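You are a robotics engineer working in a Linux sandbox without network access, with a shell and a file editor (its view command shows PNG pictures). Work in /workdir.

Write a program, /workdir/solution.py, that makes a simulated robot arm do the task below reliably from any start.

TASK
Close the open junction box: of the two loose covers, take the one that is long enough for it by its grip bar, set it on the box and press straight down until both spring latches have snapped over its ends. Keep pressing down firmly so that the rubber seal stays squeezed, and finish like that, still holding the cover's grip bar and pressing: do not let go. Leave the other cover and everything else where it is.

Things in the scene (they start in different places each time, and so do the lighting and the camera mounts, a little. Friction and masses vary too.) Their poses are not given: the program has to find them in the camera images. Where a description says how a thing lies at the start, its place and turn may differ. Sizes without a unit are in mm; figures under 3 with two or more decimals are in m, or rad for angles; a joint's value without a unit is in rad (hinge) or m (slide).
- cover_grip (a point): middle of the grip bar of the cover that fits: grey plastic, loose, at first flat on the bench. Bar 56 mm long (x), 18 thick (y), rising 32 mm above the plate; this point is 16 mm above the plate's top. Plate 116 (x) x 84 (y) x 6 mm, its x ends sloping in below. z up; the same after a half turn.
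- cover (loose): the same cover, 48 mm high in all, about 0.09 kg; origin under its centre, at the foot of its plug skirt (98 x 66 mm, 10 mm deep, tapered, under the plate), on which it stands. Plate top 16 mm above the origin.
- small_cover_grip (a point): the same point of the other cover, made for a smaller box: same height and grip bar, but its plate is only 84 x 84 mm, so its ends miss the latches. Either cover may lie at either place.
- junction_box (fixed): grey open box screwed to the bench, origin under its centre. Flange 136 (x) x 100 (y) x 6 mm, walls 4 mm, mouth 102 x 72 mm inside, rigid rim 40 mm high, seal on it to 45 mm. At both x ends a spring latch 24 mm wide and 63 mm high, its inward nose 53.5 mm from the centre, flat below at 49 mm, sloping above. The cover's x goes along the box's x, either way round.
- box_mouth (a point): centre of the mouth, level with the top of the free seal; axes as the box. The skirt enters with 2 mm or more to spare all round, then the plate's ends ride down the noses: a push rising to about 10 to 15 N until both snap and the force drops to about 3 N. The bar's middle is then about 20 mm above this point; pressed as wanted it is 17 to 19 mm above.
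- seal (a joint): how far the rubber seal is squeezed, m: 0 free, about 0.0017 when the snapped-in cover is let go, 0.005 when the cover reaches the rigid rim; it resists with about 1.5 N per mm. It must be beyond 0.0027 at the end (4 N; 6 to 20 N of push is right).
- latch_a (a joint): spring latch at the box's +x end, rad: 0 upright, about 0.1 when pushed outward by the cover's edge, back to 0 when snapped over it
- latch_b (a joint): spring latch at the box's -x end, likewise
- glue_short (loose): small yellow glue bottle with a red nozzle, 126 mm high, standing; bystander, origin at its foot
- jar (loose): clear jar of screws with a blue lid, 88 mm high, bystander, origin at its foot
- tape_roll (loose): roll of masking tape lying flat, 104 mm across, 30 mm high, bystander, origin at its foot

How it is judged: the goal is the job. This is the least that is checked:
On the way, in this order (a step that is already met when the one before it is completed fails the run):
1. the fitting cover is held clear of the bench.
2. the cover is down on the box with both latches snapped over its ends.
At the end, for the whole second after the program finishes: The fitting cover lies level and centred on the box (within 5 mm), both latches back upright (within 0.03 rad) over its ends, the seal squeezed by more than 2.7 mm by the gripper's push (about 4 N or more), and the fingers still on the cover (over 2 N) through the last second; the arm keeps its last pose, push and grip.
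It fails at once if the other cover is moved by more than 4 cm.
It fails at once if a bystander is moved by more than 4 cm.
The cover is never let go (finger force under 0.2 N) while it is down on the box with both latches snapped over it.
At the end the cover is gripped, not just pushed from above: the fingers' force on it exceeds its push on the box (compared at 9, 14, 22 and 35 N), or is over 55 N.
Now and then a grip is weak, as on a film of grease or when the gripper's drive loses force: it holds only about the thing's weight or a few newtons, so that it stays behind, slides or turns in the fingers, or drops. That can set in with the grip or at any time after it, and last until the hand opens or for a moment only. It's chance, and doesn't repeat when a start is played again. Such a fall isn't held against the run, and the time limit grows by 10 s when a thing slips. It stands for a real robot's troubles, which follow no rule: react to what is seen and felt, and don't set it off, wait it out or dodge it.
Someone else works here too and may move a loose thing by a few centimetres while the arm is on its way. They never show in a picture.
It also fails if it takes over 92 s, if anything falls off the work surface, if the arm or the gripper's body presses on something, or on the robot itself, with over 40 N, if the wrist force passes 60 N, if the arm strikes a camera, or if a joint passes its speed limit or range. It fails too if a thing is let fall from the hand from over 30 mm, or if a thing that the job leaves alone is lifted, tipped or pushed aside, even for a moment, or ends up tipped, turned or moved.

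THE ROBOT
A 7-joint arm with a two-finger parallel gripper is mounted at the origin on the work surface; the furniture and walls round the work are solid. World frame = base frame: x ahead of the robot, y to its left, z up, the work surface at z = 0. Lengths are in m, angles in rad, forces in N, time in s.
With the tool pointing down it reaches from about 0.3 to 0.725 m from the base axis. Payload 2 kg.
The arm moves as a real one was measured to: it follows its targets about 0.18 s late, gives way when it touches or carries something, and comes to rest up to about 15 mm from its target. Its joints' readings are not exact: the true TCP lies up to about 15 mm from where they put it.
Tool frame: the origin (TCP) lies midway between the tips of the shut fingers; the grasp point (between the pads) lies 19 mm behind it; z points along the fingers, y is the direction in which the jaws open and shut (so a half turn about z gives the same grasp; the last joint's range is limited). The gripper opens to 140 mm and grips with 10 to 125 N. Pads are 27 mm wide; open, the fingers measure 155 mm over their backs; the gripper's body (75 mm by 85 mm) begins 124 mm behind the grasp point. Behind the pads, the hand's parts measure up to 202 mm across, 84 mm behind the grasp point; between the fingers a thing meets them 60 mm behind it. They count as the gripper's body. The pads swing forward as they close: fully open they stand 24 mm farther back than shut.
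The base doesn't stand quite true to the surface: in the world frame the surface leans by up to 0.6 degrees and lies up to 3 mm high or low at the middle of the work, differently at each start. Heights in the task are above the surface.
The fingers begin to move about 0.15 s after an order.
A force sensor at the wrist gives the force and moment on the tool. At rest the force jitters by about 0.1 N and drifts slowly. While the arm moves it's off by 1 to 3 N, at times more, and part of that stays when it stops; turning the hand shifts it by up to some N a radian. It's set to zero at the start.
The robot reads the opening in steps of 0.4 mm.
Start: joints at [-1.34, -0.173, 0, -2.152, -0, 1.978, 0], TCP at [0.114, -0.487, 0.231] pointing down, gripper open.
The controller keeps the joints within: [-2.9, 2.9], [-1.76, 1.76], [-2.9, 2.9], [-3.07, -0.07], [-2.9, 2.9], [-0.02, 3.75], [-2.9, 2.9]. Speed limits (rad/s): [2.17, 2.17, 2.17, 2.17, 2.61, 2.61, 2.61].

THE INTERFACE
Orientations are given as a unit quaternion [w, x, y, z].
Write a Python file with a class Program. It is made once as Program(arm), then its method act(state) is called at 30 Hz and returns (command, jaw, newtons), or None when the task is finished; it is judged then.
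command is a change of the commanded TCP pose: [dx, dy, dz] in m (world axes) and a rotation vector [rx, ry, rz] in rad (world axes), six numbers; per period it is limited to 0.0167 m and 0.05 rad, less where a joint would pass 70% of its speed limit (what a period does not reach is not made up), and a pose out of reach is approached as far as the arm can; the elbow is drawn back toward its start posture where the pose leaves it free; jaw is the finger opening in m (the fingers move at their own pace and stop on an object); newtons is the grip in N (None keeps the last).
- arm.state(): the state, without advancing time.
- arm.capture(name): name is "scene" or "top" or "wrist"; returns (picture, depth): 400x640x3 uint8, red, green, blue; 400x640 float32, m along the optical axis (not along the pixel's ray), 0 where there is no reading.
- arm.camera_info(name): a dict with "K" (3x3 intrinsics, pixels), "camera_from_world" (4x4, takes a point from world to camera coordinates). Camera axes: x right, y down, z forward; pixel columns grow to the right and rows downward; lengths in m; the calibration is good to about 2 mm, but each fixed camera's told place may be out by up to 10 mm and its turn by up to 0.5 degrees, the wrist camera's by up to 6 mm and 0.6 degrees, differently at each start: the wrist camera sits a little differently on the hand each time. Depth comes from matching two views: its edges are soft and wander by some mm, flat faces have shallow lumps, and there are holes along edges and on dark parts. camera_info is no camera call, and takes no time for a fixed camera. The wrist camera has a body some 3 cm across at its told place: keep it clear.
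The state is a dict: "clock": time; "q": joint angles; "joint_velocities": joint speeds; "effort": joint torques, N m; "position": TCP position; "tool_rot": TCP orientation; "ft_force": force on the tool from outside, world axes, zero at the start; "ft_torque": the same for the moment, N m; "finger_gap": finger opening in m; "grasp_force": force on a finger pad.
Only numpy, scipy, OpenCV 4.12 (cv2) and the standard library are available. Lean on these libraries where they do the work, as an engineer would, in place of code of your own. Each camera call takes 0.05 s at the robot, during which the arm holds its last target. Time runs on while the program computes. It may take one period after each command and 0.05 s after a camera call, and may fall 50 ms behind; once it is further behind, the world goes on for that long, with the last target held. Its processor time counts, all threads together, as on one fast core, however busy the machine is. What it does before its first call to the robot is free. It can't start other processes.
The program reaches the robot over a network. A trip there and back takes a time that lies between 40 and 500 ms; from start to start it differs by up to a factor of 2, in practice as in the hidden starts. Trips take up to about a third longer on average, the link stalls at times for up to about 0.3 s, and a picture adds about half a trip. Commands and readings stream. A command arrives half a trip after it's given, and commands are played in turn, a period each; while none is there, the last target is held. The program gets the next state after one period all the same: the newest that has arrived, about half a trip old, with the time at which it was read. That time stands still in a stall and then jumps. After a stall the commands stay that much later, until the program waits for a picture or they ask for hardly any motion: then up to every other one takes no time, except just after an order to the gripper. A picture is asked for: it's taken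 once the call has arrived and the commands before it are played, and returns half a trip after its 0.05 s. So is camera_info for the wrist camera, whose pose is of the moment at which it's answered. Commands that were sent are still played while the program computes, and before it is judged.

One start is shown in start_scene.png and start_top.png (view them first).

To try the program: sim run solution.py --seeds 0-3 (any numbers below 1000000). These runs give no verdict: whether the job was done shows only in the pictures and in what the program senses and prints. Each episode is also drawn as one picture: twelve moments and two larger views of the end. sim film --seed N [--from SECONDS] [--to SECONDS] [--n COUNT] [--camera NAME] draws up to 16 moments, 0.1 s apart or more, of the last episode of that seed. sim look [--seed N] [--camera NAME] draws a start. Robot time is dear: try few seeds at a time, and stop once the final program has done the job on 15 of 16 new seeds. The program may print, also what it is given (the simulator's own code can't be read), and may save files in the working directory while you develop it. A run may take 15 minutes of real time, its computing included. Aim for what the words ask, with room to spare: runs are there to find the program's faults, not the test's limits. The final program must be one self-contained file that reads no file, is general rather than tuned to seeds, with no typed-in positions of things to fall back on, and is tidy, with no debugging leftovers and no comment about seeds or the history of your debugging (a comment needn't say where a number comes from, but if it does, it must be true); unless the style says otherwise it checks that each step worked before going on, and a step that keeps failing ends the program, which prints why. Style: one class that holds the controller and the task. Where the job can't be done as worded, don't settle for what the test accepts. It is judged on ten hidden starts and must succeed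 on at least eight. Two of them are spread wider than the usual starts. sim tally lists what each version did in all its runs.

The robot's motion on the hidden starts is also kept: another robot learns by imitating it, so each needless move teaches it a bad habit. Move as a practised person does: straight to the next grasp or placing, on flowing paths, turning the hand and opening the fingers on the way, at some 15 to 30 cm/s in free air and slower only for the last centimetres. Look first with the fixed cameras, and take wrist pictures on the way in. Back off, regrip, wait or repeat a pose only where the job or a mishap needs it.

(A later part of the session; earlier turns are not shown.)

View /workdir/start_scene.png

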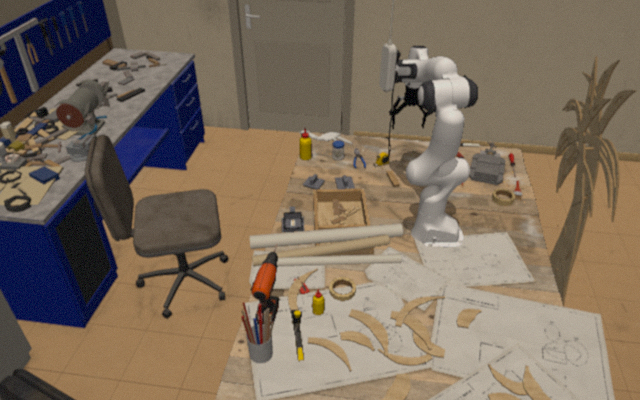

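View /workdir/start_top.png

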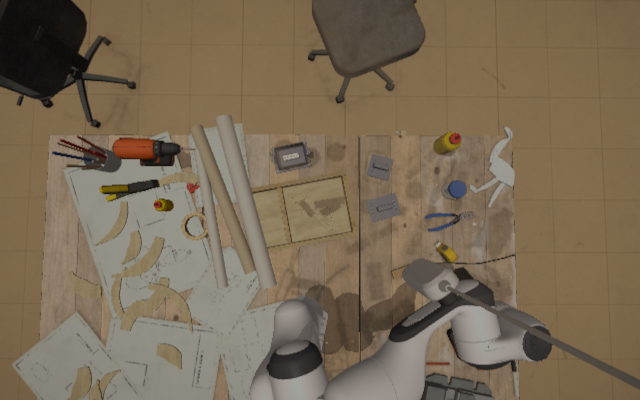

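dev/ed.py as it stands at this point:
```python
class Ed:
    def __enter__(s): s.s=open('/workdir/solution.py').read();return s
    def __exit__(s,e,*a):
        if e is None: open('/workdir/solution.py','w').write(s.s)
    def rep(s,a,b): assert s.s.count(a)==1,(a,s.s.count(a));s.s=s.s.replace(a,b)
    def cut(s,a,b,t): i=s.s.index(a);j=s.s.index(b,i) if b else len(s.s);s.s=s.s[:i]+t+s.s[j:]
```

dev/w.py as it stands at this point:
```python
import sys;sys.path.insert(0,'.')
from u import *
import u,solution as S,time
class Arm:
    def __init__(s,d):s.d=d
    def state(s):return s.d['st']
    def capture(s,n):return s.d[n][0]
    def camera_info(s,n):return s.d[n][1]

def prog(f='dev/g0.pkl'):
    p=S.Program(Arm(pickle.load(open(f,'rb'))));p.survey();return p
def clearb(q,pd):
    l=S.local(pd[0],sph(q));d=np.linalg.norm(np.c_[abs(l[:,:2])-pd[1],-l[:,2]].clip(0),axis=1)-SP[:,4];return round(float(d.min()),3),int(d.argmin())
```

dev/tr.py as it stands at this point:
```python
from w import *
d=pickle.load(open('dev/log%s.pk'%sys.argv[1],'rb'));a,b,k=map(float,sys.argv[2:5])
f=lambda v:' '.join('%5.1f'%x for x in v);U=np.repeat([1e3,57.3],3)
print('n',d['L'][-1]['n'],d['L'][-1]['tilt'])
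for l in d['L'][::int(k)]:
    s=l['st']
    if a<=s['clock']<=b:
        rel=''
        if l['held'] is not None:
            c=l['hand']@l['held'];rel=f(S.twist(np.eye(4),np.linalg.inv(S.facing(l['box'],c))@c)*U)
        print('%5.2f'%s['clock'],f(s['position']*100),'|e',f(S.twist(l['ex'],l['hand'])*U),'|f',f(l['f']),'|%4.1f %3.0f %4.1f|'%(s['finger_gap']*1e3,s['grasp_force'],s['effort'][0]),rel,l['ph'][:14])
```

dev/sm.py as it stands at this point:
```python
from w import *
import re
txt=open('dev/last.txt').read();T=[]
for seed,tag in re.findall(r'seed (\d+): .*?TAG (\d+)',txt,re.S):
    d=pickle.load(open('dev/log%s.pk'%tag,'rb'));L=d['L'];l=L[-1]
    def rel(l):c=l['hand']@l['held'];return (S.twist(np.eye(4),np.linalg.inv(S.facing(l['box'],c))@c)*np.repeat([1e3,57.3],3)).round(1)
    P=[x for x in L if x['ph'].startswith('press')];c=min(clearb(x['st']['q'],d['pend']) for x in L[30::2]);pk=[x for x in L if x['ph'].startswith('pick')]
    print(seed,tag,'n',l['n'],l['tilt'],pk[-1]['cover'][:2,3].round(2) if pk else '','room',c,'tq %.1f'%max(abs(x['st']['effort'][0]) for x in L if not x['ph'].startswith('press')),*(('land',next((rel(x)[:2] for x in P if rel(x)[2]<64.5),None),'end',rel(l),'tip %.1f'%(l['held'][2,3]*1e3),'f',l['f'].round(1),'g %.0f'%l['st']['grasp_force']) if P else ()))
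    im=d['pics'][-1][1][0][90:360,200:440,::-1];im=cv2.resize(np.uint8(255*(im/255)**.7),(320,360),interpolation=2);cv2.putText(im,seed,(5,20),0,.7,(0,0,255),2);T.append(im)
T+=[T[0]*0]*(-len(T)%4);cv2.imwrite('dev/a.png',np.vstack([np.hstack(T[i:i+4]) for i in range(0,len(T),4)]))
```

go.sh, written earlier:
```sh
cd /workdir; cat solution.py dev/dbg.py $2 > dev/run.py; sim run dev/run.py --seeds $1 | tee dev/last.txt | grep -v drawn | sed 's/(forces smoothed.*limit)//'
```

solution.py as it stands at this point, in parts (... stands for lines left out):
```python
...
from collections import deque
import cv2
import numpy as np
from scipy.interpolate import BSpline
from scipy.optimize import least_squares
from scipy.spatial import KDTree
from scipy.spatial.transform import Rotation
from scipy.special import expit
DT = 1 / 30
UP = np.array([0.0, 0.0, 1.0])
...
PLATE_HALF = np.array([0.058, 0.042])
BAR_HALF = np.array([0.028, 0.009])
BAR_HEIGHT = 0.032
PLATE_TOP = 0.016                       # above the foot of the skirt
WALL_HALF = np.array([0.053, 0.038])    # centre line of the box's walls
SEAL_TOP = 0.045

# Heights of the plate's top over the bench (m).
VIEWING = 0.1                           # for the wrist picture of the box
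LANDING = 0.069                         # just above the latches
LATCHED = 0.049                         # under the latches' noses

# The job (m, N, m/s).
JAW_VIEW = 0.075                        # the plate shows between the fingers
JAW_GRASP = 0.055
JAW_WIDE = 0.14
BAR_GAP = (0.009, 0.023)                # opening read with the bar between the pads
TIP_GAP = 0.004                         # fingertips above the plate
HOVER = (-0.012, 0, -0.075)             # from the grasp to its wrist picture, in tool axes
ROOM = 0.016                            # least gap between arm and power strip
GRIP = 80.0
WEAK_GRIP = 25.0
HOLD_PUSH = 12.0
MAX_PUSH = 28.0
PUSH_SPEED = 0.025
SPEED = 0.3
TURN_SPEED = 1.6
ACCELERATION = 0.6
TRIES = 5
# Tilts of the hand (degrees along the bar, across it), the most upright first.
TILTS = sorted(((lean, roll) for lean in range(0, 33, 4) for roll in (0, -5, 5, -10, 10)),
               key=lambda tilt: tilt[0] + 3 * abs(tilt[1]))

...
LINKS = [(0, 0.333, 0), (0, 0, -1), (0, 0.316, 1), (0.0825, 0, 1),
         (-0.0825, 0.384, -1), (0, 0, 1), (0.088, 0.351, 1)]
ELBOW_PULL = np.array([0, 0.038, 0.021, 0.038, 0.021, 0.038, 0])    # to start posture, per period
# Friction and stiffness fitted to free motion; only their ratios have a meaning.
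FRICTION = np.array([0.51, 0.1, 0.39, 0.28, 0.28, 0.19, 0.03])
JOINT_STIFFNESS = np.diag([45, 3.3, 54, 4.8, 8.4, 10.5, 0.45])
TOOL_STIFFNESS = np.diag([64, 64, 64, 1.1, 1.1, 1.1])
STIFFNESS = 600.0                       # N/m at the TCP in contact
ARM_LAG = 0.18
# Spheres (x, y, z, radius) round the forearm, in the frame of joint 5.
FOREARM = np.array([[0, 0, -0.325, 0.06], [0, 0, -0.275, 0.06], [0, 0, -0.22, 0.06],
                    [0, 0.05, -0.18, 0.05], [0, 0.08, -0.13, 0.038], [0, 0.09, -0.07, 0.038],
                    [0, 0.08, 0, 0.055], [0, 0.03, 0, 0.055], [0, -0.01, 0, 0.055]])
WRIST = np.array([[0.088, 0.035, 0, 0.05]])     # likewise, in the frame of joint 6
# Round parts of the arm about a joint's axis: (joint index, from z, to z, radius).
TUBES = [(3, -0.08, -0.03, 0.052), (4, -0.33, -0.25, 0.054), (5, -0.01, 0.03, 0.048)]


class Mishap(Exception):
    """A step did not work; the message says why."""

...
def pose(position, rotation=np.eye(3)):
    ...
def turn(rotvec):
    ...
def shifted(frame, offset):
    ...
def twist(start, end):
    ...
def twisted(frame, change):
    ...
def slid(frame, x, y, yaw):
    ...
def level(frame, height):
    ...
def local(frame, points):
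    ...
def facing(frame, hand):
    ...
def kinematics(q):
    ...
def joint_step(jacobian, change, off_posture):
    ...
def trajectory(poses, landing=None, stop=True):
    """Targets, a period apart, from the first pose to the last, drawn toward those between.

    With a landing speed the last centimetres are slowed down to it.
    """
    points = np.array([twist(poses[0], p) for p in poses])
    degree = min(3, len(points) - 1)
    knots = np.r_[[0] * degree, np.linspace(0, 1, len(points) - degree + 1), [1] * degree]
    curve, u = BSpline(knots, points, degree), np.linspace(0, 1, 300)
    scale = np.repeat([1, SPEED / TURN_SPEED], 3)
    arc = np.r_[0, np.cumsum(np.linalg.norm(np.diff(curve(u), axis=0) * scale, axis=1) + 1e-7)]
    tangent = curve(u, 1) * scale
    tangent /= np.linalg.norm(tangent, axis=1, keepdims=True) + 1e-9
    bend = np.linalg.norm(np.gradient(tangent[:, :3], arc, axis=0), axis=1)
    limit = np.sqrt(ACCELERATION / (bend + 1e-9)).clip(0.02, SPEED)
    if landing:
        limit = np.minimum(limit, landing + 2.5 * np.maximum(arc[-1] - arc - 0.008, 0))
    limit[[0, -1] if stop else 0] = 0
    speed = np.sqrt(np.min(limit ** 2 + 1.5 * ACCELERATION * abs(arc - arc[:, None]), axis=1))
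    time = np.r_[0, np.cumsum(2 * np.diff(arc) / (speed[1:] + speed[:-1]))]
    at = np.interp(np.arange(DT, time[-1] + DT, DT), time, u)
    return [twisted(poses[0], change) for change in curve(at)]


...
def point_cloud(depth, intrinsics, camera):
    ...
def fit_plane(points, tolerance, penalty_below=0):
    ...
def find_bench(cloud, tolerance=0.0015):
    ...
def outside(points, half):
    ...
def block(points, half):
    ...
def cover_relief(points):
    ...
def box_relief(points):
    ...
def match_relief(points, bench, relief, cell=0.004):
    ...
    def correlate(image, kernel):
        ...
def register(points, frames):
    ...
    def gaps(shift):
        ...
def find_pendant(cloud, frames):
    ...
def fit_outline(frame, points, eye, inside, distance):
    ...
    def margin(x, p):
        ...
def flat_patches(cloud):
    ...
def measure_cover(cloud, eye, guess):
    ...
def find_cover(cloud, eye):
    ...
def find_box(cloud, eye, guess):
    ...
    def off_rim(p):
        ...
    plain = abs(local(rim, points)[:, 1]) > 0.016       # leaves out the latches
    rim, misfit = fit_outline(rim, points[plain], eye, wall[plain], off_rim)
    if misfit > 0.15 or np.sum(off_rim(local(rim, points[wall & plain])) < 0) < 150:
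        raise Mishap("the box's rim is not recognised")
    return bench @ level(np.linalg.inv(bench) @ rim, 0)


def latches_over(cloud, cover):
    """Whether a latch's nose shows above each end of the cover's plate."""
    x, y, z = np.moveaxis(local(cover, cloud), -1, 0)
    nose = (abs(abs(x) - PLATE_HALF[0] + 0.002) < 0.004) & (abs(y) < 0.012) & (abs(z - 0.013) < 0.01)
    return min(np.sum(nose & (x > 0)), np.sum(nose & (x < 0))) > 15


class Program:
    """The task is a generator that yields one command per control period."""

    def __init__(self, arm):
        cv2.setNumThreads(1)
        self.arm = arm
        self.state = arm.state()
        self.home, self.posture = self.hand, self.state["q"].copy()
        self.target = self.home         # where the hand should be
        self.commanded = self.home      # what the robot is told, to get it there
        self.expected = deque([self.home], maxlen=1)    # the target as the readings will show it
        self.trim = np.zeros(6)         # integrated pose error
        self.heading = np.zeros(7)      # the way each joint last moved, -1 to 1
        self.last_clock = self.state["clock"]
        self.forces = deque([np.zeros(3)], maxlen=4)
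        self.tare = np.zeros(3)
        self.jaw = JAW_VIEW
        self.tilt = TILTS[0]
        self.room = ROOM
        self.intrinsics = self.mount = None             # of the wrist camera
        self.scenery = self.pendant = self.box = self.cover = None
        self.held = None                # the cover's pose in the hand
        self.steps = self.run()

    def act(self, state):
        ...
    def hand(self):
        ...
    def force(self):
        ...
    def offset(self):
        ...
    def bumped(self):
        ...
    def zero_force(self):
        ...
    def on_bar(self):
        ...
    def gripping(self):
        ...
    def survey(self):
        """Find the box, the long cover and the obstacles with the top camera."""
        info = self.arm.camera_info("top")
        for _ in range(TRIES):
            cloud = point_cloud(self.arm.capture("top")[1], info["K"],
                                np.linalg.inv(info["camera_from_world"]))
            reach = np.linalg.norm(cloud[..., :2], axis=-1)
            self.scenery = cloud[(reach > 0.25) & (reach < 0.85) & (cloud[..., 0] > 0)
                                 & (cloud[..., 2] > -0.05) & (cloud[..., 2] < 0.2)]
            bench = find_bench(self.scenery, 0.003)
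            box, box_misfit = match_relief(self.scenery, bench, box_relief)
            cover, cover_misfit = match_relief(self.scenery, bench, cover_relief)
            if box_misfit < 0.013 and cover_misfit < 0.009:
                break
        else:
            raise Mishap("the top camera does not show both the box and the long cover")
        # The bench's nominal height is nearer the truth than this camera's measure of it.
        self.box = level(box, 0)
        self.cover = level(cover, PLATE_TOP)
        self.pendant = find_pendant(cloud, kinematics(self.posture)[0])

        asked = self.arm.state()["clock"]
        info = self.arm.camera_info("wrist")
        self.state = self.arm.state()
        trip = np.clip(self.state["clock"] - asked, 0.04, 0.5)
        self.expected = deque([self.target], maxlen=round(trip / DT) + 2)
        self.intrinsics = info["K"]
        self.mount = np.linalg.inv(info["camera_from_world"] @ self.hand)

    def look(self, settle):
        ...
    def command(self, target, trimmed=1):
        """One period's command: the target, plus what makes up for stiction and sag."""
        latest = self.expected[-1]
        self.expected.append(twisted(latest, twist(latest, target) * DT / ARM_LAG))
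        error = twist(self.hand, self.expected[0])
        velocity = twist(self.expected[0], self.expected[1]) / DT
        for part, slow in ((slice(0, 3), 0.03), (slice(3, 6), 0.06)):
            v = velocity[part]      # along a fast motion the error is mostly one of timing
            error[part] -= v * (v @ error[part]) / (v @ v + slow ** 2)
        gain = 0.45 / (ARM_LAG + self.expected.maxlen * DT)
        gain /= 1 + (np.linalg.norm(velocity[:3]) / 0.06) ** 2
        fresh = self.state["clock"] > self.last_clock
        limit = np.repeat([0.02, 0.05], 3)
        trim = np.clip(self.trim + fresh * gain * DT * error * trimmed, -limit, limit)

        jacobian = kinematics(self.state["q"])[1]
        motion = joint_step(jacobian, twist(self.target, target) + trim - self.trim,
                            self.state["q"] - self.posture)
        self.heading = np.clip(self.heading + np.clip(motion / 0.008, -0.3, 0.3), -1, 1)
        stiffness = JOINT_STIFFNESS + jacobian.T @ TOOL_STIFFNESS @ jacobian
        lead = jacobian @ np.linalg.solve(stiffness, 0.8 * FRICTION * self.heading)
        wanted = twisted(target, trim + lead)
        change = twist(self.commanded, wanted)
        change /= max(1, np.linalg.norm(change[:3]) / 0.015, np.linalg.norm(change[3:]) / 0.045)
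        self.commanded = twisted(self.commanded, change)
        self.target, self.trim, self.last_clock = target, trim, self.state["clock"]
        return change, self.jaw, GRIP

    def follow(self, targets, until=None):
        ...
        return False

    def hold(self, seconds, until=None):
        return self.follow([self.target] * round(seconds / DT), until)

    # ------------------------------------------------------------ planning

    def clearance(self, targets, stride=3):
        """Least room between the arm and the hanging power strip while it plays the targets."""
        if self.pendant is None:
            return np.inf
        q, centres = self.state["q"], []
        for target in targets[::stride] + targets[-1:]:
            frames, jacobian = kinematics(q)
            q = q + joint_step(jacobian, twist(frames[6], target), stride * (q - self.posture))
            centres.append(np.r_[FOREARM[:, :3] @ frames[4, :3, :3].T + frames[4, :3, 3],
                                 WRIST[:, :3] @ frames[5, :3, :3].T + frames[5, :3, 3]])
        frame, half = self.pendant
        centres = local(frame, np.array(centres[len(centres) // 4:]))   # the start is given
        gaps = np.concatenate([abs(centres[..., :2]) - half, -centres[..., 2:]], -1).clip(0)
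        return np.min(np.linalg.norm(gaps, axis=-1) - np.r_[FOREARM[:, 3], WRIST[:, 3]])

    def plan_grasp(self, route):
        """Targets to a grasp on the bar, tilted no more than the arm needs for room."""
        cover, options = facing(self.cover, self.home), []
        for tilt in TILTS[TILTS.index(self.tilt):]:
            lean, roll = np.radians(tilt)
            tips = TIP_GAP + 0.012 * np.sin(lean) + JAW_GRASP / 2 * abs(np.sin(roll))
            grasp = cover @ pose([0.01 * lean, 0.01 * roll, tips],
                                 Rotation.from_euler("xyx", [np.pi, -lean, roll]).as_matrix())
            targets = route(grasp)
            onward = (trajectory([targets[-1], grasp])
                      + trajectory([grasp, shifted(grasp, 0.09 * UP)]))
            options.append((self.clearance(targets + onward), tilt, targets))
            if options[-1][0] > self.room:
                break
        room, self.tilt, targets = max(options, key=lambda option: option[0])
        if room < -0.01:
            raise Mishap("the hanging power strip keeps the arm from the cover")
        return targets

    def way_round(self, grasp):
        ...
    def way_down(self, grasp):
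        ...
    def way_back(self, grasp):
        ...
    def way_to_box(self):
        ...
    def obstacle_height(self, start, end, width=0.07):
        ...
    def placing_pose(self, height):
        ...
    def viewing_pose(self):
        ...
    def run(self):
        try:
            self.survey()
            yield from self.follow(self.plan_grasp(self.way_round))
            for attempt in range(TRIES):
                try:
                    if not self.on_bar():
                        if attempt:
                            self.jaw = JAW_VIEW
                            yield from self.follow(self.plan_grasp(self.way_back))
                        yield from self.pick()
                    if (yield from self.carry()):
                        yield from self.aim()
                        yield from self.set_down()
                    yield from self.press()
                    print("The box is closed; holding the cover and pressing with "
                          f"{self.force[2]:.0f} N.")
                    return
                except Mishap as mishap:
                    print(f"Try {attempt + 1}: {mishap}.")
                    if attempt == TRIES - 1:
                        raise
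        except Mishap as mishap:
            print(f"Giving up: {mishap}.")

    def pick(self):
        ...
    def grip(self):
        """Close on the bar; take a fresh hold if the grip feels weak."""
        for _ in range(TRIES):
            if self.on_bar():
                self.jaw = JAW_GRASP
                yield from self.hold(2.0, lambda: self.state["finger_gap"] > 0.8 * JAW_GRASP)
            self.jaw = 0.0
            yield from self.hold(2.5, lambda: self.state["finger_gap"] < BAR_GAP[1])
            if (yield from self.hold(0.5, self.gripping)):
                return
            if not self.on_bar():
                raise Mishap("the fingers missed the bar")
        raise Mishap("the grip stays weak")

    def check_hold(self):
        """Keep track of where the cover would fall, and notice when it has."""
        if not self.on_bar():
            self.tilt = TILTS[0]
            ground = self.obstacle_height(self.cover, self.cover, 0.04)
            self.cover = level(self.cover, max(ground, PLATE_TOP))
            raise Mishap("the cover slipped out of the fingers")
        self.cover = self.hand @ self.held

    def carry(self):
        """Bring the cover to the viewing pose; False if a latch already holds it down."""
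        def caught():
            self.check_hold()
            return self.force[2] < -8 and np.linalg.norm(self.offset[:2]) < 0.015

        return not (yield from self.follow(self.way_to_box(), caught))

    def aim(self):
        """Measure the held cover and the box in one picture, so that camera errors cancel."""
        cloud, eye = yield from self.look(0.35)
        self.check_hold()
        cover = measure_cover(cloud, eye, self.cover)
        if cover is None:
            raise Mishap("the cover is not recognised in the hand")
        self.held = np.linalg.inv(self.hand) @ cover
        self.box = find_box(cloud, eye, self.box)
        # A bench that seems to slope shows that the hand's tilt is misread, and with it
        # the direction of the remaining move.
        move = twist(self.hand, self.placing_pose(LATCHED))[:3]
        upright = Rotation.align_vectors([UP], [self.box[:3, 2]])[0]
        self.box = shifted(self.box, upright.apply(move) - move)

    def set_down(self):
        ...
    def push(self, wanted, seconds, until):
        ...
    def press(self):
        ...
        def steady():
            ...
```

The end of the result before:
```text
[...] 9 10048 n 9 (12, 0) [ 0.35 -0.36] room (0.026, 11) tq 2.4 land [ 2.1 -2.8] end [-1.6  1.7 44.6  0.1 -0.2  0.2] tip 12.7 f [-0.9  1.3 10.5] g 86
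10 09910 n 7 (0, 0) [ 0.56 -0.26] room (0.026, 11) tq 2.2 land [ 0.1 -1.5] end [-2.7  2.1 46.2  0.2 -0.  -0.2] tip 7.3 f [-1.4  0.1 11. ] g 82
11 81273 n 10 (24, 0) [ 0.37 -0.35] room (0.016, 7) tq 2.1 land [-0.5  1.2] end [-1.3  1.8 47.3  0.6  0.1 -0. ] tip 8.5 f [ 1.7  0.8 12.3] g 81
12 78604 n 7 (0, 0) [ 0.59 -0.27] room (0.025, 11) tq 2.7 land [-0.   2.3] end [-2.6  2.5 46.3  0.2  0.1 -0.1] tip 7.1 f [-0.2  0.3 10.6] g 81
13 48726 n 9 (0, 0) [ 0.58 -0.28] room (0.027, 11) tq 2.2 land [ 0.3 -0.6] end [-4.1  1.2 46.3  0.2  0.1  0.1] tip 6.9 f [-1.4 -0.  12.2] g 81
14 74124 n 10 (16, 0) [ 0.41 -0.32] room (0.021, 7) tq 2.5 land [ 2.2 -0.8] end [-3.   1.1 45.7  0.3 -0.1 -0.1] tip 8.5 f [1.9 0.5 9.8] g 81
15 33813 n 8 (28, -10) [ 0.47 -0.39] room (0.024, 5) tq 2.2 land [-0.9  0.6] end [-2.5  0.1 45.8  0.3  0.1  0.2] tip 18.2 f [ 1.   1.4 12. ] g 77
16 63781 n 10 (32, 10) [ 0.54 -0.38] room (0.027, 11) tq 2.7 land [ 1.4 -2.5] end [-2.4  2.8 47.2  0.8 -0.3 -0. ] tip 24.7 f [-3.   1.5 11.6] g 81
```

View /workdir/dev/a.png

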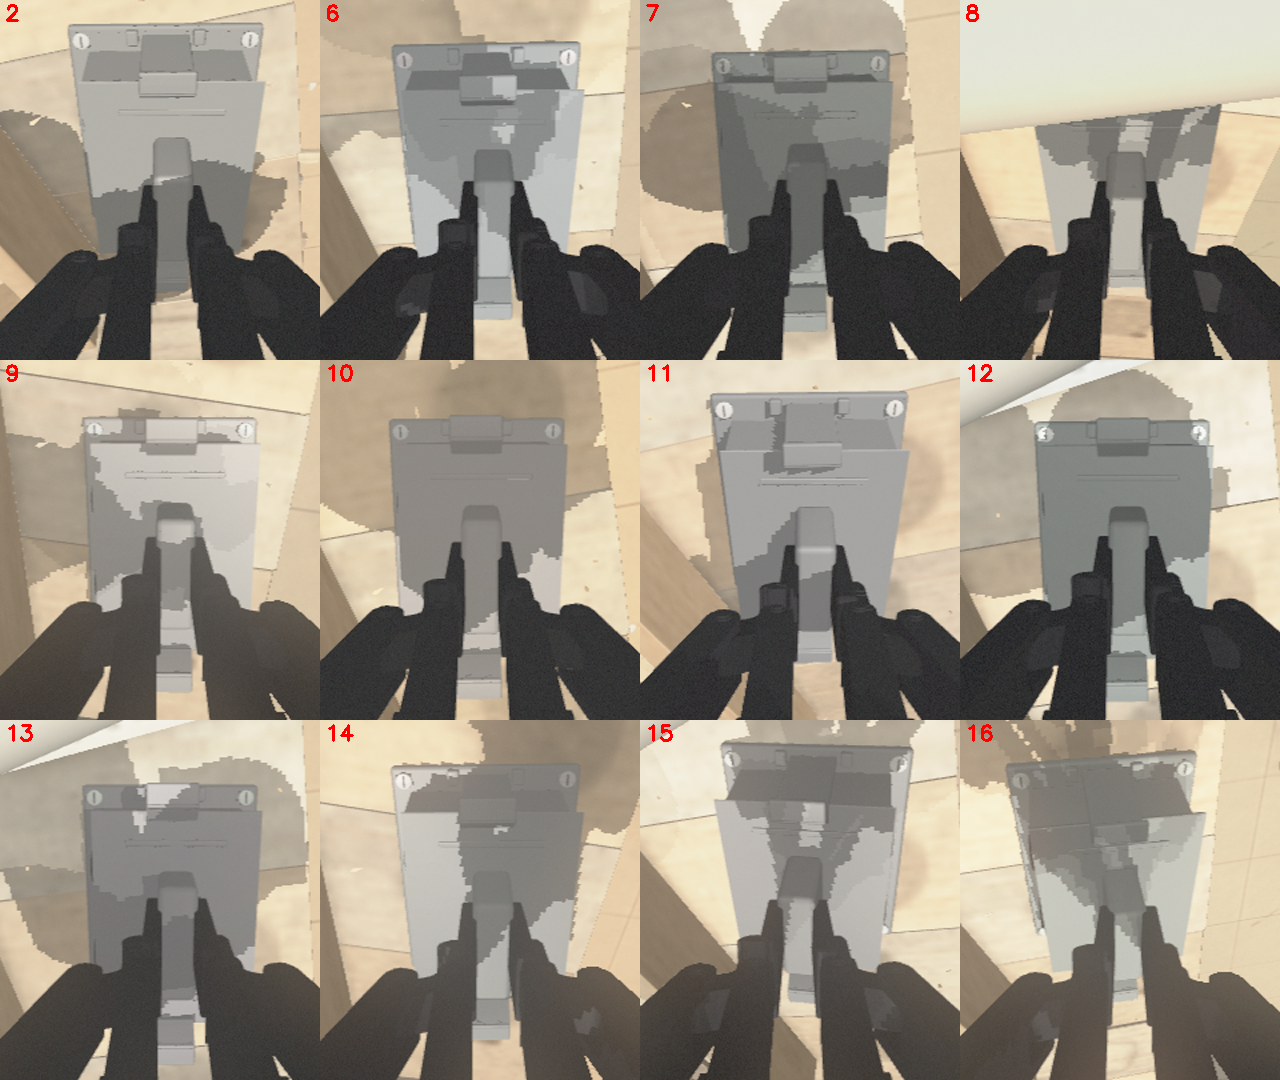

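```bash
cd /workdir/dev; python3 - <<'E'
from ed import *
with Ed() as e:
    e.cut("def latches_over","class Program",'''def latches_over(cloud, cover):
    """Whether a latch's nose lies over each end of the plate that the camera can see."""
    x, y, z = np.moveaxis(local(cover, cloud), -1, 0)
    verdicts = []
    for end in (-1, 1):
        zone = (abs(end * x - PLATE_HALF[0] + 0.002) < 0.004) & (abs(y) < 0.012)
        heights = z[zone & (z > -0.003) & (z < 0.023)]
        if len(heights) > 30:
            verdicts.append(np.mean(heights > 0.003) > 0.25)
    return bool(verdicts) and all(verdicts)


''')
    e.rep("scale = np.repeat([1, SPEED / TURN_SPEED], 3)","scale = np.r_[1, 1, 1, SPEED / TURN_SPEED]")
    e.rep("TURN_SPEED = 1.6","TURN_SPEED = np.array([0.6, 0.6, 1.4])  # rad/s about x, y, z")
    e.rep("        self.tilt = TILTS[0]\n        self.room","        self.room");e.rep("            self.tilt = TILTS[0]\n","")
    e.rep("TILTS[TILTS.index(self.tilt):]","TILTS")
    e.rep("            options.append((self.clearance(targets + onward), tilt, targets))\n","""            pressing = facing(self.box, self.home) @ pose(LATCHED * UP) @ np.linalg.inv(cover) @ grasp
            room = min(self.arm_room(targets + onward), *map(self.hand_room, (grasp, pressing)))
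            options.append((room, targets))
""")
    e.rep("room, self.tilt, targets = max","room, targets = max");e.rep("def clearance(","def arm_room(")
    e.rep("    def plan_grasp",'''    def hand_room(self, hand):
        """Room between the hand's body and the things on the bench."""
        centres = HAND[:, :3] @ hand[:3, :3].T + hand[:3, 3]
        return np.min(self.clutter.query(centres)[0] - HAND[:, 3])

    def plan_grasp''')
    e.rep("        self.pendant = find_pendant","        self.clutter = KDTree(self.scenery)\n        self.pendant = find_pendant")
    e.rep("self.scenery = self.pendant =","self.scenery = self.clutter = self.pendant =")
    e.rep("# Round parts","""HAND = np.array([[0, 0, -0.17, 0.055], [0, 0.05, -0.11, 0.035], [0, -0.05, -0.11, 0.035],
                 [-0.08, 0, -0.224, 0.03]])     # body, knuckles and camera, in the tool frame
# Round parts""")
    e.rep("the hanging power strip keeps the arm from the cover","there is no room for the arm to reach the cover")
    e.rep("upright.apply(move) - move)","upright.apply(move) - move + self.hand[:3, :3] @ AIM_BIAS * [1, 1, 0])")
    e.rep("ROOM = 0.016                            # least gap between arm and power strip\n","ROOM = 0.012                            # least gap round the arm's spheres\nAIM_BIAS = (-0.002, -0.0008, 0)         # where covers seat against the camera's aim, tool axes\n")
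    e.rep("""                    if (yield from self.carry()):
                        yield from self.aim()
                        yield from self.set_down()
""","""                    yield from self.follow(self.way_to_box(), self.check_hold)
                    yield from self.aim()
                    yield from self.set_down()
""")
    e.cut("    def carry(self)","    def aim","")
    e.cut("        for _ in range(TRIES):\n            yield from self.push(lambda t: min","",'''        def blocked():
            return self.force[2] > 9 and self.offset[2] > PERCHED

        for _ in range(TRIES):
            yield from self.push(lambda t: min(11 + 4 * t, MAX_PUSH), 5.5,
                                 lambda: blocked() or self.offset[2] < LATCHED + 0.001)
            if not blocked():
                yield from self.push(lambda t: HOLD_PUSH, 3.0, steady)
                cloud, eye = yield from self.look(0)
                cover = measure_cover(cloud, eye, self.hand @ self.held)
                if cover is None:
                    continue
                ends = cover[:3, 3] + np.outer([-1, 1], PLATE_HALF[0] * cover[:3, 0])
                seen, felt = local(find_bench(cloud), ends)[:, 2].max(), self.offset[2]
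                if seen < LATCHED:
                    if latches_over(cloud, cover) and self.force[2] > 0.7 * HOLD_PUSH:
                        return
                    continue
                # Push on if the bar has slid in the fingers.
                self.held = np.linalg.inv(self.hand) @ cover
                self.box = shifted(self.box, (self.offset[2] - seen - 0.001) * UP)
                if felt < LATCHED + 0.001:
                    continue
            # Lift off gently; if one latch holds the cover down, press again instead.
            yield from self.push(lambda t: -8.0, 4.0,
                                 lambda: self.force[2] < -5 or (self.force[2] < 2 and self.offset[2] > PERCHED))
            if self.offset[2] > PERCHED:
                break
        raise Mishap("the cover does not go under both latches")
''')
    e.rep("LATCHED = 0.049 ","PERCHED = 0.06                          # stopped above this, it sits on a latch or the seal\nLATCHED = 0.049 ")
E
cd ..; sed -i 's/tilt=s.tilt/tilt=(0 if s.held is None else round(np.degrees(np.arccos(-s.held[2,2]))))/' dev/dbg.py
cat > dev/v.py <<'E'
from w import *
p=prog()
for l in [l for l in open('dev/o.txt') if 'Q ' in l][5::6]:
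    q=eval(l[l.index('['):l.index(']')+1]);print(clearb(np.array(q),p.pendant))
for f in glob.glob('dev/log?????.pk'):
    d=pickle.load(open(f,'rb'));n,(im,dep),st=d['pics'][-1]
    Hd=S.pose(st['position'],R.from_quat(st['tool_rot'],scalar_first=True).as_matrix());M=Hd@d['mount'];c=S.point_cloud(dep,d['K'],M);C=S.measure_cover(c,M[:3,3],Hd@d['L'][-1]['held']);print(f[7:12],C is not None and S.latches_over(c,C),end='; ')
p=prog('dev/g50507.pkl')
for lean in(0,16,24,32):print(lean,p.hand_room(S.facing(p.box,p.home)@S.pose([0,0,.058],R.from_euler('xy',[180,-lean],True).as_matrix())))
E
python3 dev/v.py; python3 dev/tr.py 50506 11 20 8 | cut -c1-6,24-;python3 dev/tr.py 63781 6.5 9.5 4 | cut -c1-130
```

```text
(0.006, 8)
(-0.01, 7)
(-0.003, 7)
(-0.009, 6)
09910 True; 80981 True; 63781 True; 79959 True; 78604 True; 22287 True; 68549 True; 33813 True; 10048 True; 66118 True; 81273 True; 34362 True; 50506 True; 74124 True; 01181 True; 48726 True; 38673 True; 0 0.07101443199228466
16 0.04155419730481749
24 0.02634863767605007
32 0.011030023985174928
n 7 (3
11.07  |e  -3.3  -2.0   1.4   0.6   0.9   0.4 |f  -0.2  -0.3  -0.0 |14.5  80  1.2|   3.3  -4.5  90.5  -0.9   1.6   1.3 set_down/follo
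11.35  |e  -2.8  -0.0  -0.2   0.5   0.9   0.3 |f   0.1   0.2  -0.0 |14.5  80  0.8|  -0.0  -3.2  80.4  -0.8   0.8   0.6 set_down/follo
11.62  |e  -3.4  -1.6  -1.9   0.0   0.8   0.1 |f   0.2  -0.2  -0.3 |14.5  80  0.9|   1.1  -3.8  71.4  -0.8   0.2   0.1 press/push
11.88  |e  -2.0  -0.9  -0.7   0.2   0.5  -0.2 |f  -0.1  -0.2   0.1 |14.5  80  0.9|   0.5  -2.3  66.1  -0.5   0.3  -0.2 press/push
12.16  |e  -1.1   0.4  -0.6   0.4   0.3  -0.2 |f  -0.5   0.6   0.3 |14.5  80  0.4|  -0.9  -1.1  59.6  -0.3   0.5  -0.2 press/push
12.43  |e   0.4   1.0   3.4   0.5   0.1  -0.1 |f  -0.8   1.4   5.1 |14.5  80  0.2|  -1.3   0.4  56.9  -0.1   0.5  -0.1 press/push
12.68  |e   1.7   0.7   7.9   0.7  -0.1  -0.3 |f  -1.3   1.8   7.6 |14.5  80 -0.0|  -1.2   1.6  55.2   0.2   0.7  -0.3 press/push
12.95  |e   2.4   0.3  12.1   0.6  -0.3  -0.4 |f  -3.5   1.9  10.7 |14.5  81 -0.5|  -1.3   2.0  54.6   0.4   0.6  -0.5 press/push
13.22  |e   3.0  -0.3  15.4   0.3  -0.5  -0.4 |f  -4.4   2.1  11.8 |14.5  81 -0.7|  -1.1   1.9  54.1   0.5   0.2  -0.4 press/push
13.48  |e   4.3  -1.2  18.1  -0.3  -0.6  -0.2 |f  -3.9   1.9  11.5 |14.5  81 -0.6|  -0.8   1.8  53.5   0.5  -0.4  -0.2 press/push
13.76  |e   4.1  -0.6  16.6  -0.3  -0.6  -0.4 |f   0.1   2.4   3.7 |14.5  80 -0.4|  -2.4   0.5  48.1   0.6  -0.4  -0.4 press/push
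14.02  |e   5.0  -1.3  20.6  -0.2  -0.6  -0.4 |f  -1.3   1.9  10.0 |14.5  81 -0.8|  -2.5   0.7  47.1   0.6  -0.3  -0.4 press/push
14.28  |e   5.4  -2.0  22.1  -0.2  -0.6  -0.3 |f  -0.8   1.3   9.7 |14.5  80 -0.6|  -2.6   0.7  47.0   0.5  -0.2  -0.3 press/push
14.56  |e   5.8  -2.5  23.4  -0.1  -0.5  -0.3 |f  -0.6   1.3  10.2 |14.5  80 -0.5|  -2.6   0.6  46.9   0.5  -0.2  -0.3 press/push
15.16  |e   6.2  -3.2  25.4  -0.0  -0.4  -0.2 |f  -1.5   1.4  11.9 |14.5  81 -0.4|  -2.7   0.7  46.9   0.4  -0.1  -0.2 press/push
15.43  |e   6.4  -3.5  22.4  -0.0  -0.4  -0.2 |f  -0.8   1.4   9.6 |14.5  80  0.1|  -2.6   0.6  46.9   0.4  -0.1  -0.2 press/push
15.69  |e   6.8  -4.1  16.9   0.1  -0.3  -0.1 |f   0.6   1.8   6.3 |14.5  80  0.7|  -2.5   0.5  47.3   0.3   0.0  -0.2 press/push
15.97  |e   6.6  -4.6  13.9   0.0  -0.3  -0.0 |f   1.7   1.1   4.4 |14.5  80  0.9|  -2.4   0.3  48.9   0.3  -0.0  -0.1 press/push
16.23  |e   6.1  -5.1  11.7  -0.1  -0.1  -0.0 |f   1.7  -0.1   2.5 |14.5  80  1.2|  -2.4   0.2  50.0   0.1  -0.1  -0.0 carry/follow
16.50  |e   4.1  -4.8   1.9  -0.2   0.1  -0.2 |f   1.6  -0.4  -2.1 |14.5  79  2.4|  -3.0  -1.6  50.7  -0.1  -0.2  -0.2 carry/follow
16.76  |e   2.6  -3.8 -29.0  -0.3   0.2  -0.1 |f   7.8  -4.0 -25.5 |14.5  78  4.5|  -3.5  -2.7  51.7  -0.3  -0.2  -0.1 press/push
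17.03  |e   2.2  -3.0 -40.7   0.1   0.3  -0.1 |f   7.4  -4.3 -29.9 |14.5  78  3.7|  -3.6  -2.7  51.6  -0.3   0.1  -0.1 press/push
17.30  |e   2.2  -2.8 -37.7   0.2   0.4  -0.1 |f   5.9  -3.8 -26.6 |14.5  79  2.9|  -3.7  -2.7  51.5  -0.4   0.3  -0.1 press/push
17.56  |e   2.0  -2.8 -31.9   0.4   0.4  -0.2 |f   5.3  -2.4 -22.3 |14.5  79  2.7|  -3.8  -2.8  51.3  -0.4   0.4  -0.2 press/push
17.83  |e   1.9  -2.7 -25.5   0.4   0.4  -0.2 |f   5.3  -1.9 -19.8 |14.5  79  2.9|  -3.8  -2.9  51.1  -0.4   0.5  -0.2 press/push
18.10  |e   1.9  -2.7 -19.0   0.4   0.4  -0.2 |f   5.3  -1.8 -16.5 |14.5  80  2.9|  -3.9  -3.0  51.0  -0.4   0.4  -0.2 press/push
18.37  |e   1.8  -2.6 -12.5   0.3   0.4  -0.1 |f   4.5  -1.9 -11.8 |14.5  80  2.9|  -3.9  -3.0  50.9  -0.4   0.4  -0.1 press/push
18.63  |e   1.8  -2.6  -5.9   0.1   0.4  -0.0 |f   3.6  -2.1  -7.5 |14.5  81  2.8|  -4.0  -3.1  50.8  -0.3   0.2  -0.0 press/push
18.88  |e   1.6  -2.4   0.6   0.0   0.3   0.1 |f   2.6  -2.0  -3.1 |14.5  81  2.8|  -4.1  -3.2  50.6  -0.3   0.1   0.1 press/push
19.16  |e   1.6  -2.3   7.1  -0.1   0.2   0.2 |f   1.4  -2.2   1.3 |14.5  81  2.7|  -4.2  -3.2  50.5  -0.2  -0.1   0.2 press/push
19.43  |e   1.6  -2.3  13.1  -0.3   0.2   0.3 |f   1.0  -1.6   3.8 |14.5  82  2.3|  -4.2  -3.2  49.8  -0.2  -0.2   0.4 press/push
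19.70  |e   1.5  -2.0  18.0  -0.6   0.1   0.6 |f   0.4  -0.9   5.8 |14.5  82  1.9|  -4.2  -3.1  48.5  -0.1  -0.5   0.6 press/push
19.96  |e   1.3  -1.7  21.5  -0.7   0.1   0.7 |f  -0.3  -0.9   8.0 |14.5  82  1.5|  -4.1  -3.1  47.4  -0.1  -0.6   0.7 press/push
n 10 (32, 10)
 6.53  48.5 -32.5   8.9 |e -14.6  18.6   1.2   1.5   2.1   3.2 |f  -0.5  -0.3   0.1 |56.1   0 -1.1|  pick/follow
 6.66  49.6 -32.6   9.1 |e -11.7  20.6   2.7   1.5   1.8   3.0 |f  -1.0  -0.2  -0.1 |55.1   0 -1.5|  pick/follow
 6.80  51.3 -33.0   9.3 |e  -5.4  22.0   6.7   1.6   1.0   2.7 |f  -0.3   0.0   0.0 |55.1   0 -1.0|  pick/follow
 6.93  52.5 -33.8   9.2 |e  -1.2  21.1  12.6   1.7   0.1   2.0 |f   0.5  -0.3   1.0 |55.1   0 -0.5|  pick/follow
 7.07  53.0 -34.6   8.4 |e  -1.8  19.5  13.8   1.6  -0.1   1.6 |f   0.5   0.1   0.9 |55.1   0 -0.7|  pick/follow
 7.20  53.1 -35.3   7.3 |e  -4.6  17.4  11.4   1.4   0.3   1.6 |f   0.2   0.0   0.1 |55.1   0 -0.5|  pick/follow
 7.33  53.2 -36.0   6.4 |e  -7.0  15.5   9.7   1.2   0.7   1.7 |f  -0.2  -0.7  -0.1 |55.1   0 -0.1|  pick/grip/foll
 7.47  53.3 -36.4   5.8 |e  -8.0  14.0   8.4   1.1   0.9   1.7 |f   0.1  -0.3   0.5 |55.1   0 -0.4|  pick/grip/foll
 7.60  53.4 -36.7   5.3 |e  -7.7  13.4   7.7   1.0   1.0   1.6 |f  -0.4  -0.4   0.5 |55.1   0 -0.4|  pick/grip/foll
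 7.73  53.5 -37.0   5.0 |e  -7.5  12.4   6.7   0.9   1.0   1.6 |f   0.2  -0.2  -0.0 |46.9   0 -0.4|  pick/grip/foll
 7.85  53.6 -37.0   4.9 |e  -6.7  12.5   6.7   0.8   1.0   1.5 |f  -0.3  -0.2   0.5 |18.4  10 -0.6|  pick/grip/foll
 7.98  53.8 -37.1   5.0 |e  -4.8  12.0   8.0   0.7   0.8   1.5 |f   0.2  -0.2   1.0 |12.7  78 -0.6| 385.7 -70.9  26.8   0.1  -0.8 
 8.13  53.9 -37.1   5.0 |e  -3.8  11.5   8.2   0.6   0.7   1.3 |f  -0.5   0.5   2.1 |12.7  79 -0.8| 386.4 -69.9  26.8   0.2  -0.9 
 8.26  54.0 -37.2   5.0 |e  -2.9  10.5   7.7   0.6   0.6   1.2 |f  -0.6   0.4   2.5 |12.7  79 -0.9| 387.5 -68.9  26.9   0.3  -0.9 
 8.39  54.1 -37.3   5.1 |e  -2.2   9.4   3.7   0.5   0.5   1.0 |f  -0.4   0.1   0.6 |12.7  78  0.2| 388.5 -68.1  27.4   0.4  -1.0 
 8.53  54.1 -37.6   5.4 |e  -2.0   5.7  -3.5   0.3   0.5   0.9 |f  -0.5   0.5  -1.8 |12.7  78  1.4| 391.5 -67.8  30.7   0.4  -1.2 
 8.66  54.1 -38.1   6.7 |e  -2.7  -3.1  -7.3  -0.4   0.6   0.6 |f  -0.1  -0.5  -1.6 |12.7  78  2.6| 396.8 -68.0  43.8   0.1  -1.9 
 8.79  54.3 -37.9   8.9 |e  -2.2  -9.9  -2.6  -0.8   0.4   0.6 |f   0.5  -1.4  -1.8 |12.7  78  2.4| 394.3 -65.8  66.3   0.3  -2.3 
 8.93  54.9 -36.3  11.2 |e   0.2 -11.8   5.6  -0.5   0.1   0.9 |f   0.3  -1.9  -0.2 |12.7  78  2.5| 378.4 -60.3  89.1   0.5  -1.9 
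 9.07  55.6 -33.5  12.5 |e   2.3 -10.5   7.3   0.2   0.1   1.2 |f   0.5  -1.0   0.3 |12.7  78  2.2| 349.9 -53.7 101.3   0.6  -1.1 
 9.20  56.3 -29.2  12.6 |e   4.3  -1.3   2.2   1.5   0.1   1.6 |f  -0.2  -0.4   1.1 |12.7  78  0.7| 306.7 -46.0 102.9   0.5   0.5 
 9.32  56.8 -24.9  12.2 |e   2.6   5.1  -5.9   2.5   0.4   1.9 |f  -0.3  -0.4  -0.6 |12.7  78  0.1| 263.2 -41.7  98.8   0.2   1.7 
 9.45  57.0 -21.0  11.9 |e  -1.6   5.9 -11.7   2.8   0.7   2.0 |f  -0.2   0.1  -1.1 |12.7  78  0.0| 224.2 -39.6  95.1  -0.2   2.1
```

```bash
cd /workdir/dev; python3 - <<'E'
from ed import *
with Ed() as e:
    e.cut('        jacobian = kinematics(self.state["q"])[1]',"        self.heading = np.clip",'''        q = self.state["q"]
        q = q + joint_step(kinematics(q)[1], twist(self.hand, self.commanded), 0)
        jacobian = kinematics(q)[1]
        motion = joint_step(jacobian, twist(self.target, target) + trim - self.trim,
                            q - self.posture)
''')
    e.rep("        change /= max(1, np.linalg.norm(change[:3]) / 0.015, np.linalg.norm(change[3:]) / 0.045)\n","""        # The robot drops whatever exceeds its limits, so carry that over to the next period.
        change /= max(1, np.linalg.norm(change[:3]) / 0.015, np.linalg.norm(change[3:]) / 0.045,
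                      *abs(joint_step(jacobian, change, q - self.posture)) / (JOINT_SPEED * DT))
""")
    e.rep("ARM_LAG = 0.18\n","ARM_LAG = 0.18\nJOINT_SPEED = 0.55 * np.array([2.17, 2.17, 2.17, 2.17, 2.61, 2.61, 2.61])\n")
E
cd ..; sh dev/go.sh 8,9,15-24; python3 dev/sm.py
```

View /workdir/dev/a.png

```text
seed 8: ran (62.35 s, 1.37 s of it while the program computed)
  peaks : {'wrist_N': 36.53, 'joint_speed': 0.44}; upsets: ['cover was moved 16 mm at 4.9 s']
  printed:
    TAG 50506
    Try 1: the cover does not go under both latches.
    The box is closed; holding the cover and pressing with 11 N.
seed 9: ran (16.24 s, 0.64 s of it while the program computed)
  peaks : {'wrist_N': 16.95, 'joint_speed': 0.46}; upsets: ['cover was moved 22 mm at 4.3 s']
  printed:
    TAG 10048
    The box is closed; holding the cover and pressing with 10 N.
seed 15: ran (17.97 s, 1.25 s of it while the program computed)
  peaks : {'wrist_N': 18.27, 'joint_speed': 0.58}
  printed:
    TAG 33813
    The box is closed; holding the cover and pressing with 12 N.
seed 16: ran (17.21 s, 1.27 s of it while the program computed)
  peaks : {'wrist_N': 17.6, 'joint_speed': 0.54}; upsets: ['cover was moved 20 mm at 4.8 s']
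  printed:
    TAG 63781
    The box is closed; holding the cover and pressing with 13 N.
seed 17: ran (17.62 s, 1.02 s of it while the program computed)
  peaks : {'wrist_N': 15.92, 'joint_speed': 0.61}
  printed:
    TAG 88564
    The box is closed; holding the cover and pressing with 11 N.
seed 18: ran (16.99 s, 0.71 s of it while the program computed)
  peaks : {'wrist_N': 20.65, 'joint_speed': 0.46}; upsets: ['cover was moved 35 mm at 4.3 s']
  printed:
    TAG 47306
    The box is closed; holding the cover and pressing with 10 N.
seed 19: ran (17.38 s, 0.62 s of it while the program computed)
  peaks : {'wrist_N': 21.07, 'joint_speed': 0.49}
  printed:
    TAG 35207
    The box is closed; holding the cover and pressing with 10 N.
seed 20: ran (17.23 s, 0.81 s of it while the program computed)
  peaks : {'wrist_N': 20.71, 'joint_speed': 0.46}; upsets: ['cover was moved 26 mm at 4.1 s']
  printed:
    TAG 35541
    The box is closed; holding the cover and pressing with 10 N.
seed 21: ran (15.82 s, 0.58 s of it while the program computed)
  peaks : {'wrist_N': 18.72, 'joint_speed': 0.5}
  printed:
    TAG 11801
    The box is closed; holding the cover and pressing with 15 N.
seed 22: ran (17.41 s, 0.94 s of it while the program computed)
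  peaks : {'wrist_N': 15.09, 'joint_speed': 0.46}
  printed:
    TAG 99547
    The box is closed; holding the cover and pressing with 10 N.
seed 23: ran (17.85 s, 0.62 s of it while the program computed)
  peaks : {'wrist_N': 18.32, 'joint_speed': 0.52}; upsets: ['cover was moved 27 mm at 4.3 s']
  printed:
    TAG 00250
    The box is closed; holding the cover and pressing with 10 N.
seed 24: ran (27.64 s, 0.67 s of it while the program computed)
  peaks : {'wrist_N': 27.1, 'joint_speed': 0.5}; upsets: ['cover was moved 35 mm at 4.0 s']
  printed:
    TAG 48776
    Try 1: the cover does not go under both latches.
    The box is closed; holding the cover and pressing with 14 N.
12 run
8 50506 n 6 12 [ 0.4  -0.34] room (0.012, 7) tq 3.6 land [-0.5  0.1] end [ 0.6  3.3 47.1  0.4  0.   0.1] tip 3.5 f [-0.8  0.5 11.1] g 83
9 10048 n 9 8 [ 0.35 -0.36] room (0.017, 7) tq 2.4 land [ 1.8 -3.5] end [-0.7  2.  46.   0.6 -0.  -0. ] tip 5.3 f [ 0.6  0.3 10.2] g 81
15 33813 n 9 32 [ 0.48 -0.38] room (0.017, 7) tq 2.4 land [-0.3  0.5] end [ 1.2  1.  48.6  0.5 -0.3 -0.3] tip 7.6 f [ 1.4  0.9 12.2] g 85
16 63781 n 10 32 [ 0.54 -0.39] room (0.018, 5) tq 2.3 land [0.1 0.9] end [-1.1  1.3 46.1  0.5 -0.2  0. ] tip 7.3 f [ 0.5  1.1 12.6] g 81
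17 88564 n 9 28 [ 0.48 -0.35] room (0.029, 11) tq 3.5 land [ 2.8 -1.6] end [-0.2  1.1 46.6  0.3 -0.  -0.1] tip 14.7 f [-0.9  0.9 11.1] g 81
18 47306 n 8 8 [ 0.36 -0.33] room (0.021, 7) tq 3.0 land [2.1 0.7] end [-0.   0.8 47.   0.3  0.4 -0.1] tip 4.7 f [ 0.1  0.  10.5] g 81
19 35207 n 10 0 [ 0.35 -0.3 ] room (0.025, 7) tq 2.2 land [ 3.  -1.7] end [-0.3  0.  46.6  0.4  0.3 -0.2] tip 6.0 f [ 0.4 -0.1  9.8] g 82
20 35541 n 10 4 [ 0.41 -0.3 ] room (0.017, 7) tq 2.9 land [ 2.1 -2.9] end [-2.5  1.8 45.4  0.4  0.1 -0.1] tip 4.1 f [-0.3  0.3 10.3] g 82
21 11801 n 9 0 [ 0.41 -0.28] room (0.018, 7) tq 2.7 land [ 2.5 -1.4] end [-1.1  0.3 46.   0.4  0.2 -0.1] tip 5.9 f [-1.2 -0.3 15.3] g 82
22 99547 n 10 16 [ 0.38 -0.37] room (0.015, 7) tq 2.2 land [3.  0.6] end [-1.1  1.  46.6  0.4  0.2  0.1] tip 8.0 f [ 1.2  0.1 10.3] g 79
23 00250 n 10 0 [ 0.64 -0.31] room (0.007, 4) tq 2.6 land [ 1.6 -1.8] end [-0.4  1.7 46.3  0.3  0.2 -0.1] tip 6.2 f [0.3 0.2 9.9] g 81
24 48776 n 8 0 [ 0.55 -0.28] room (0.026, 5) tq 2.6 land [1.1 2.1] end [-0.7  2.1 45.9  0.8 -0.1  0.1] tip 7.4 f [-0.7  0.8 14. ] g 82
```

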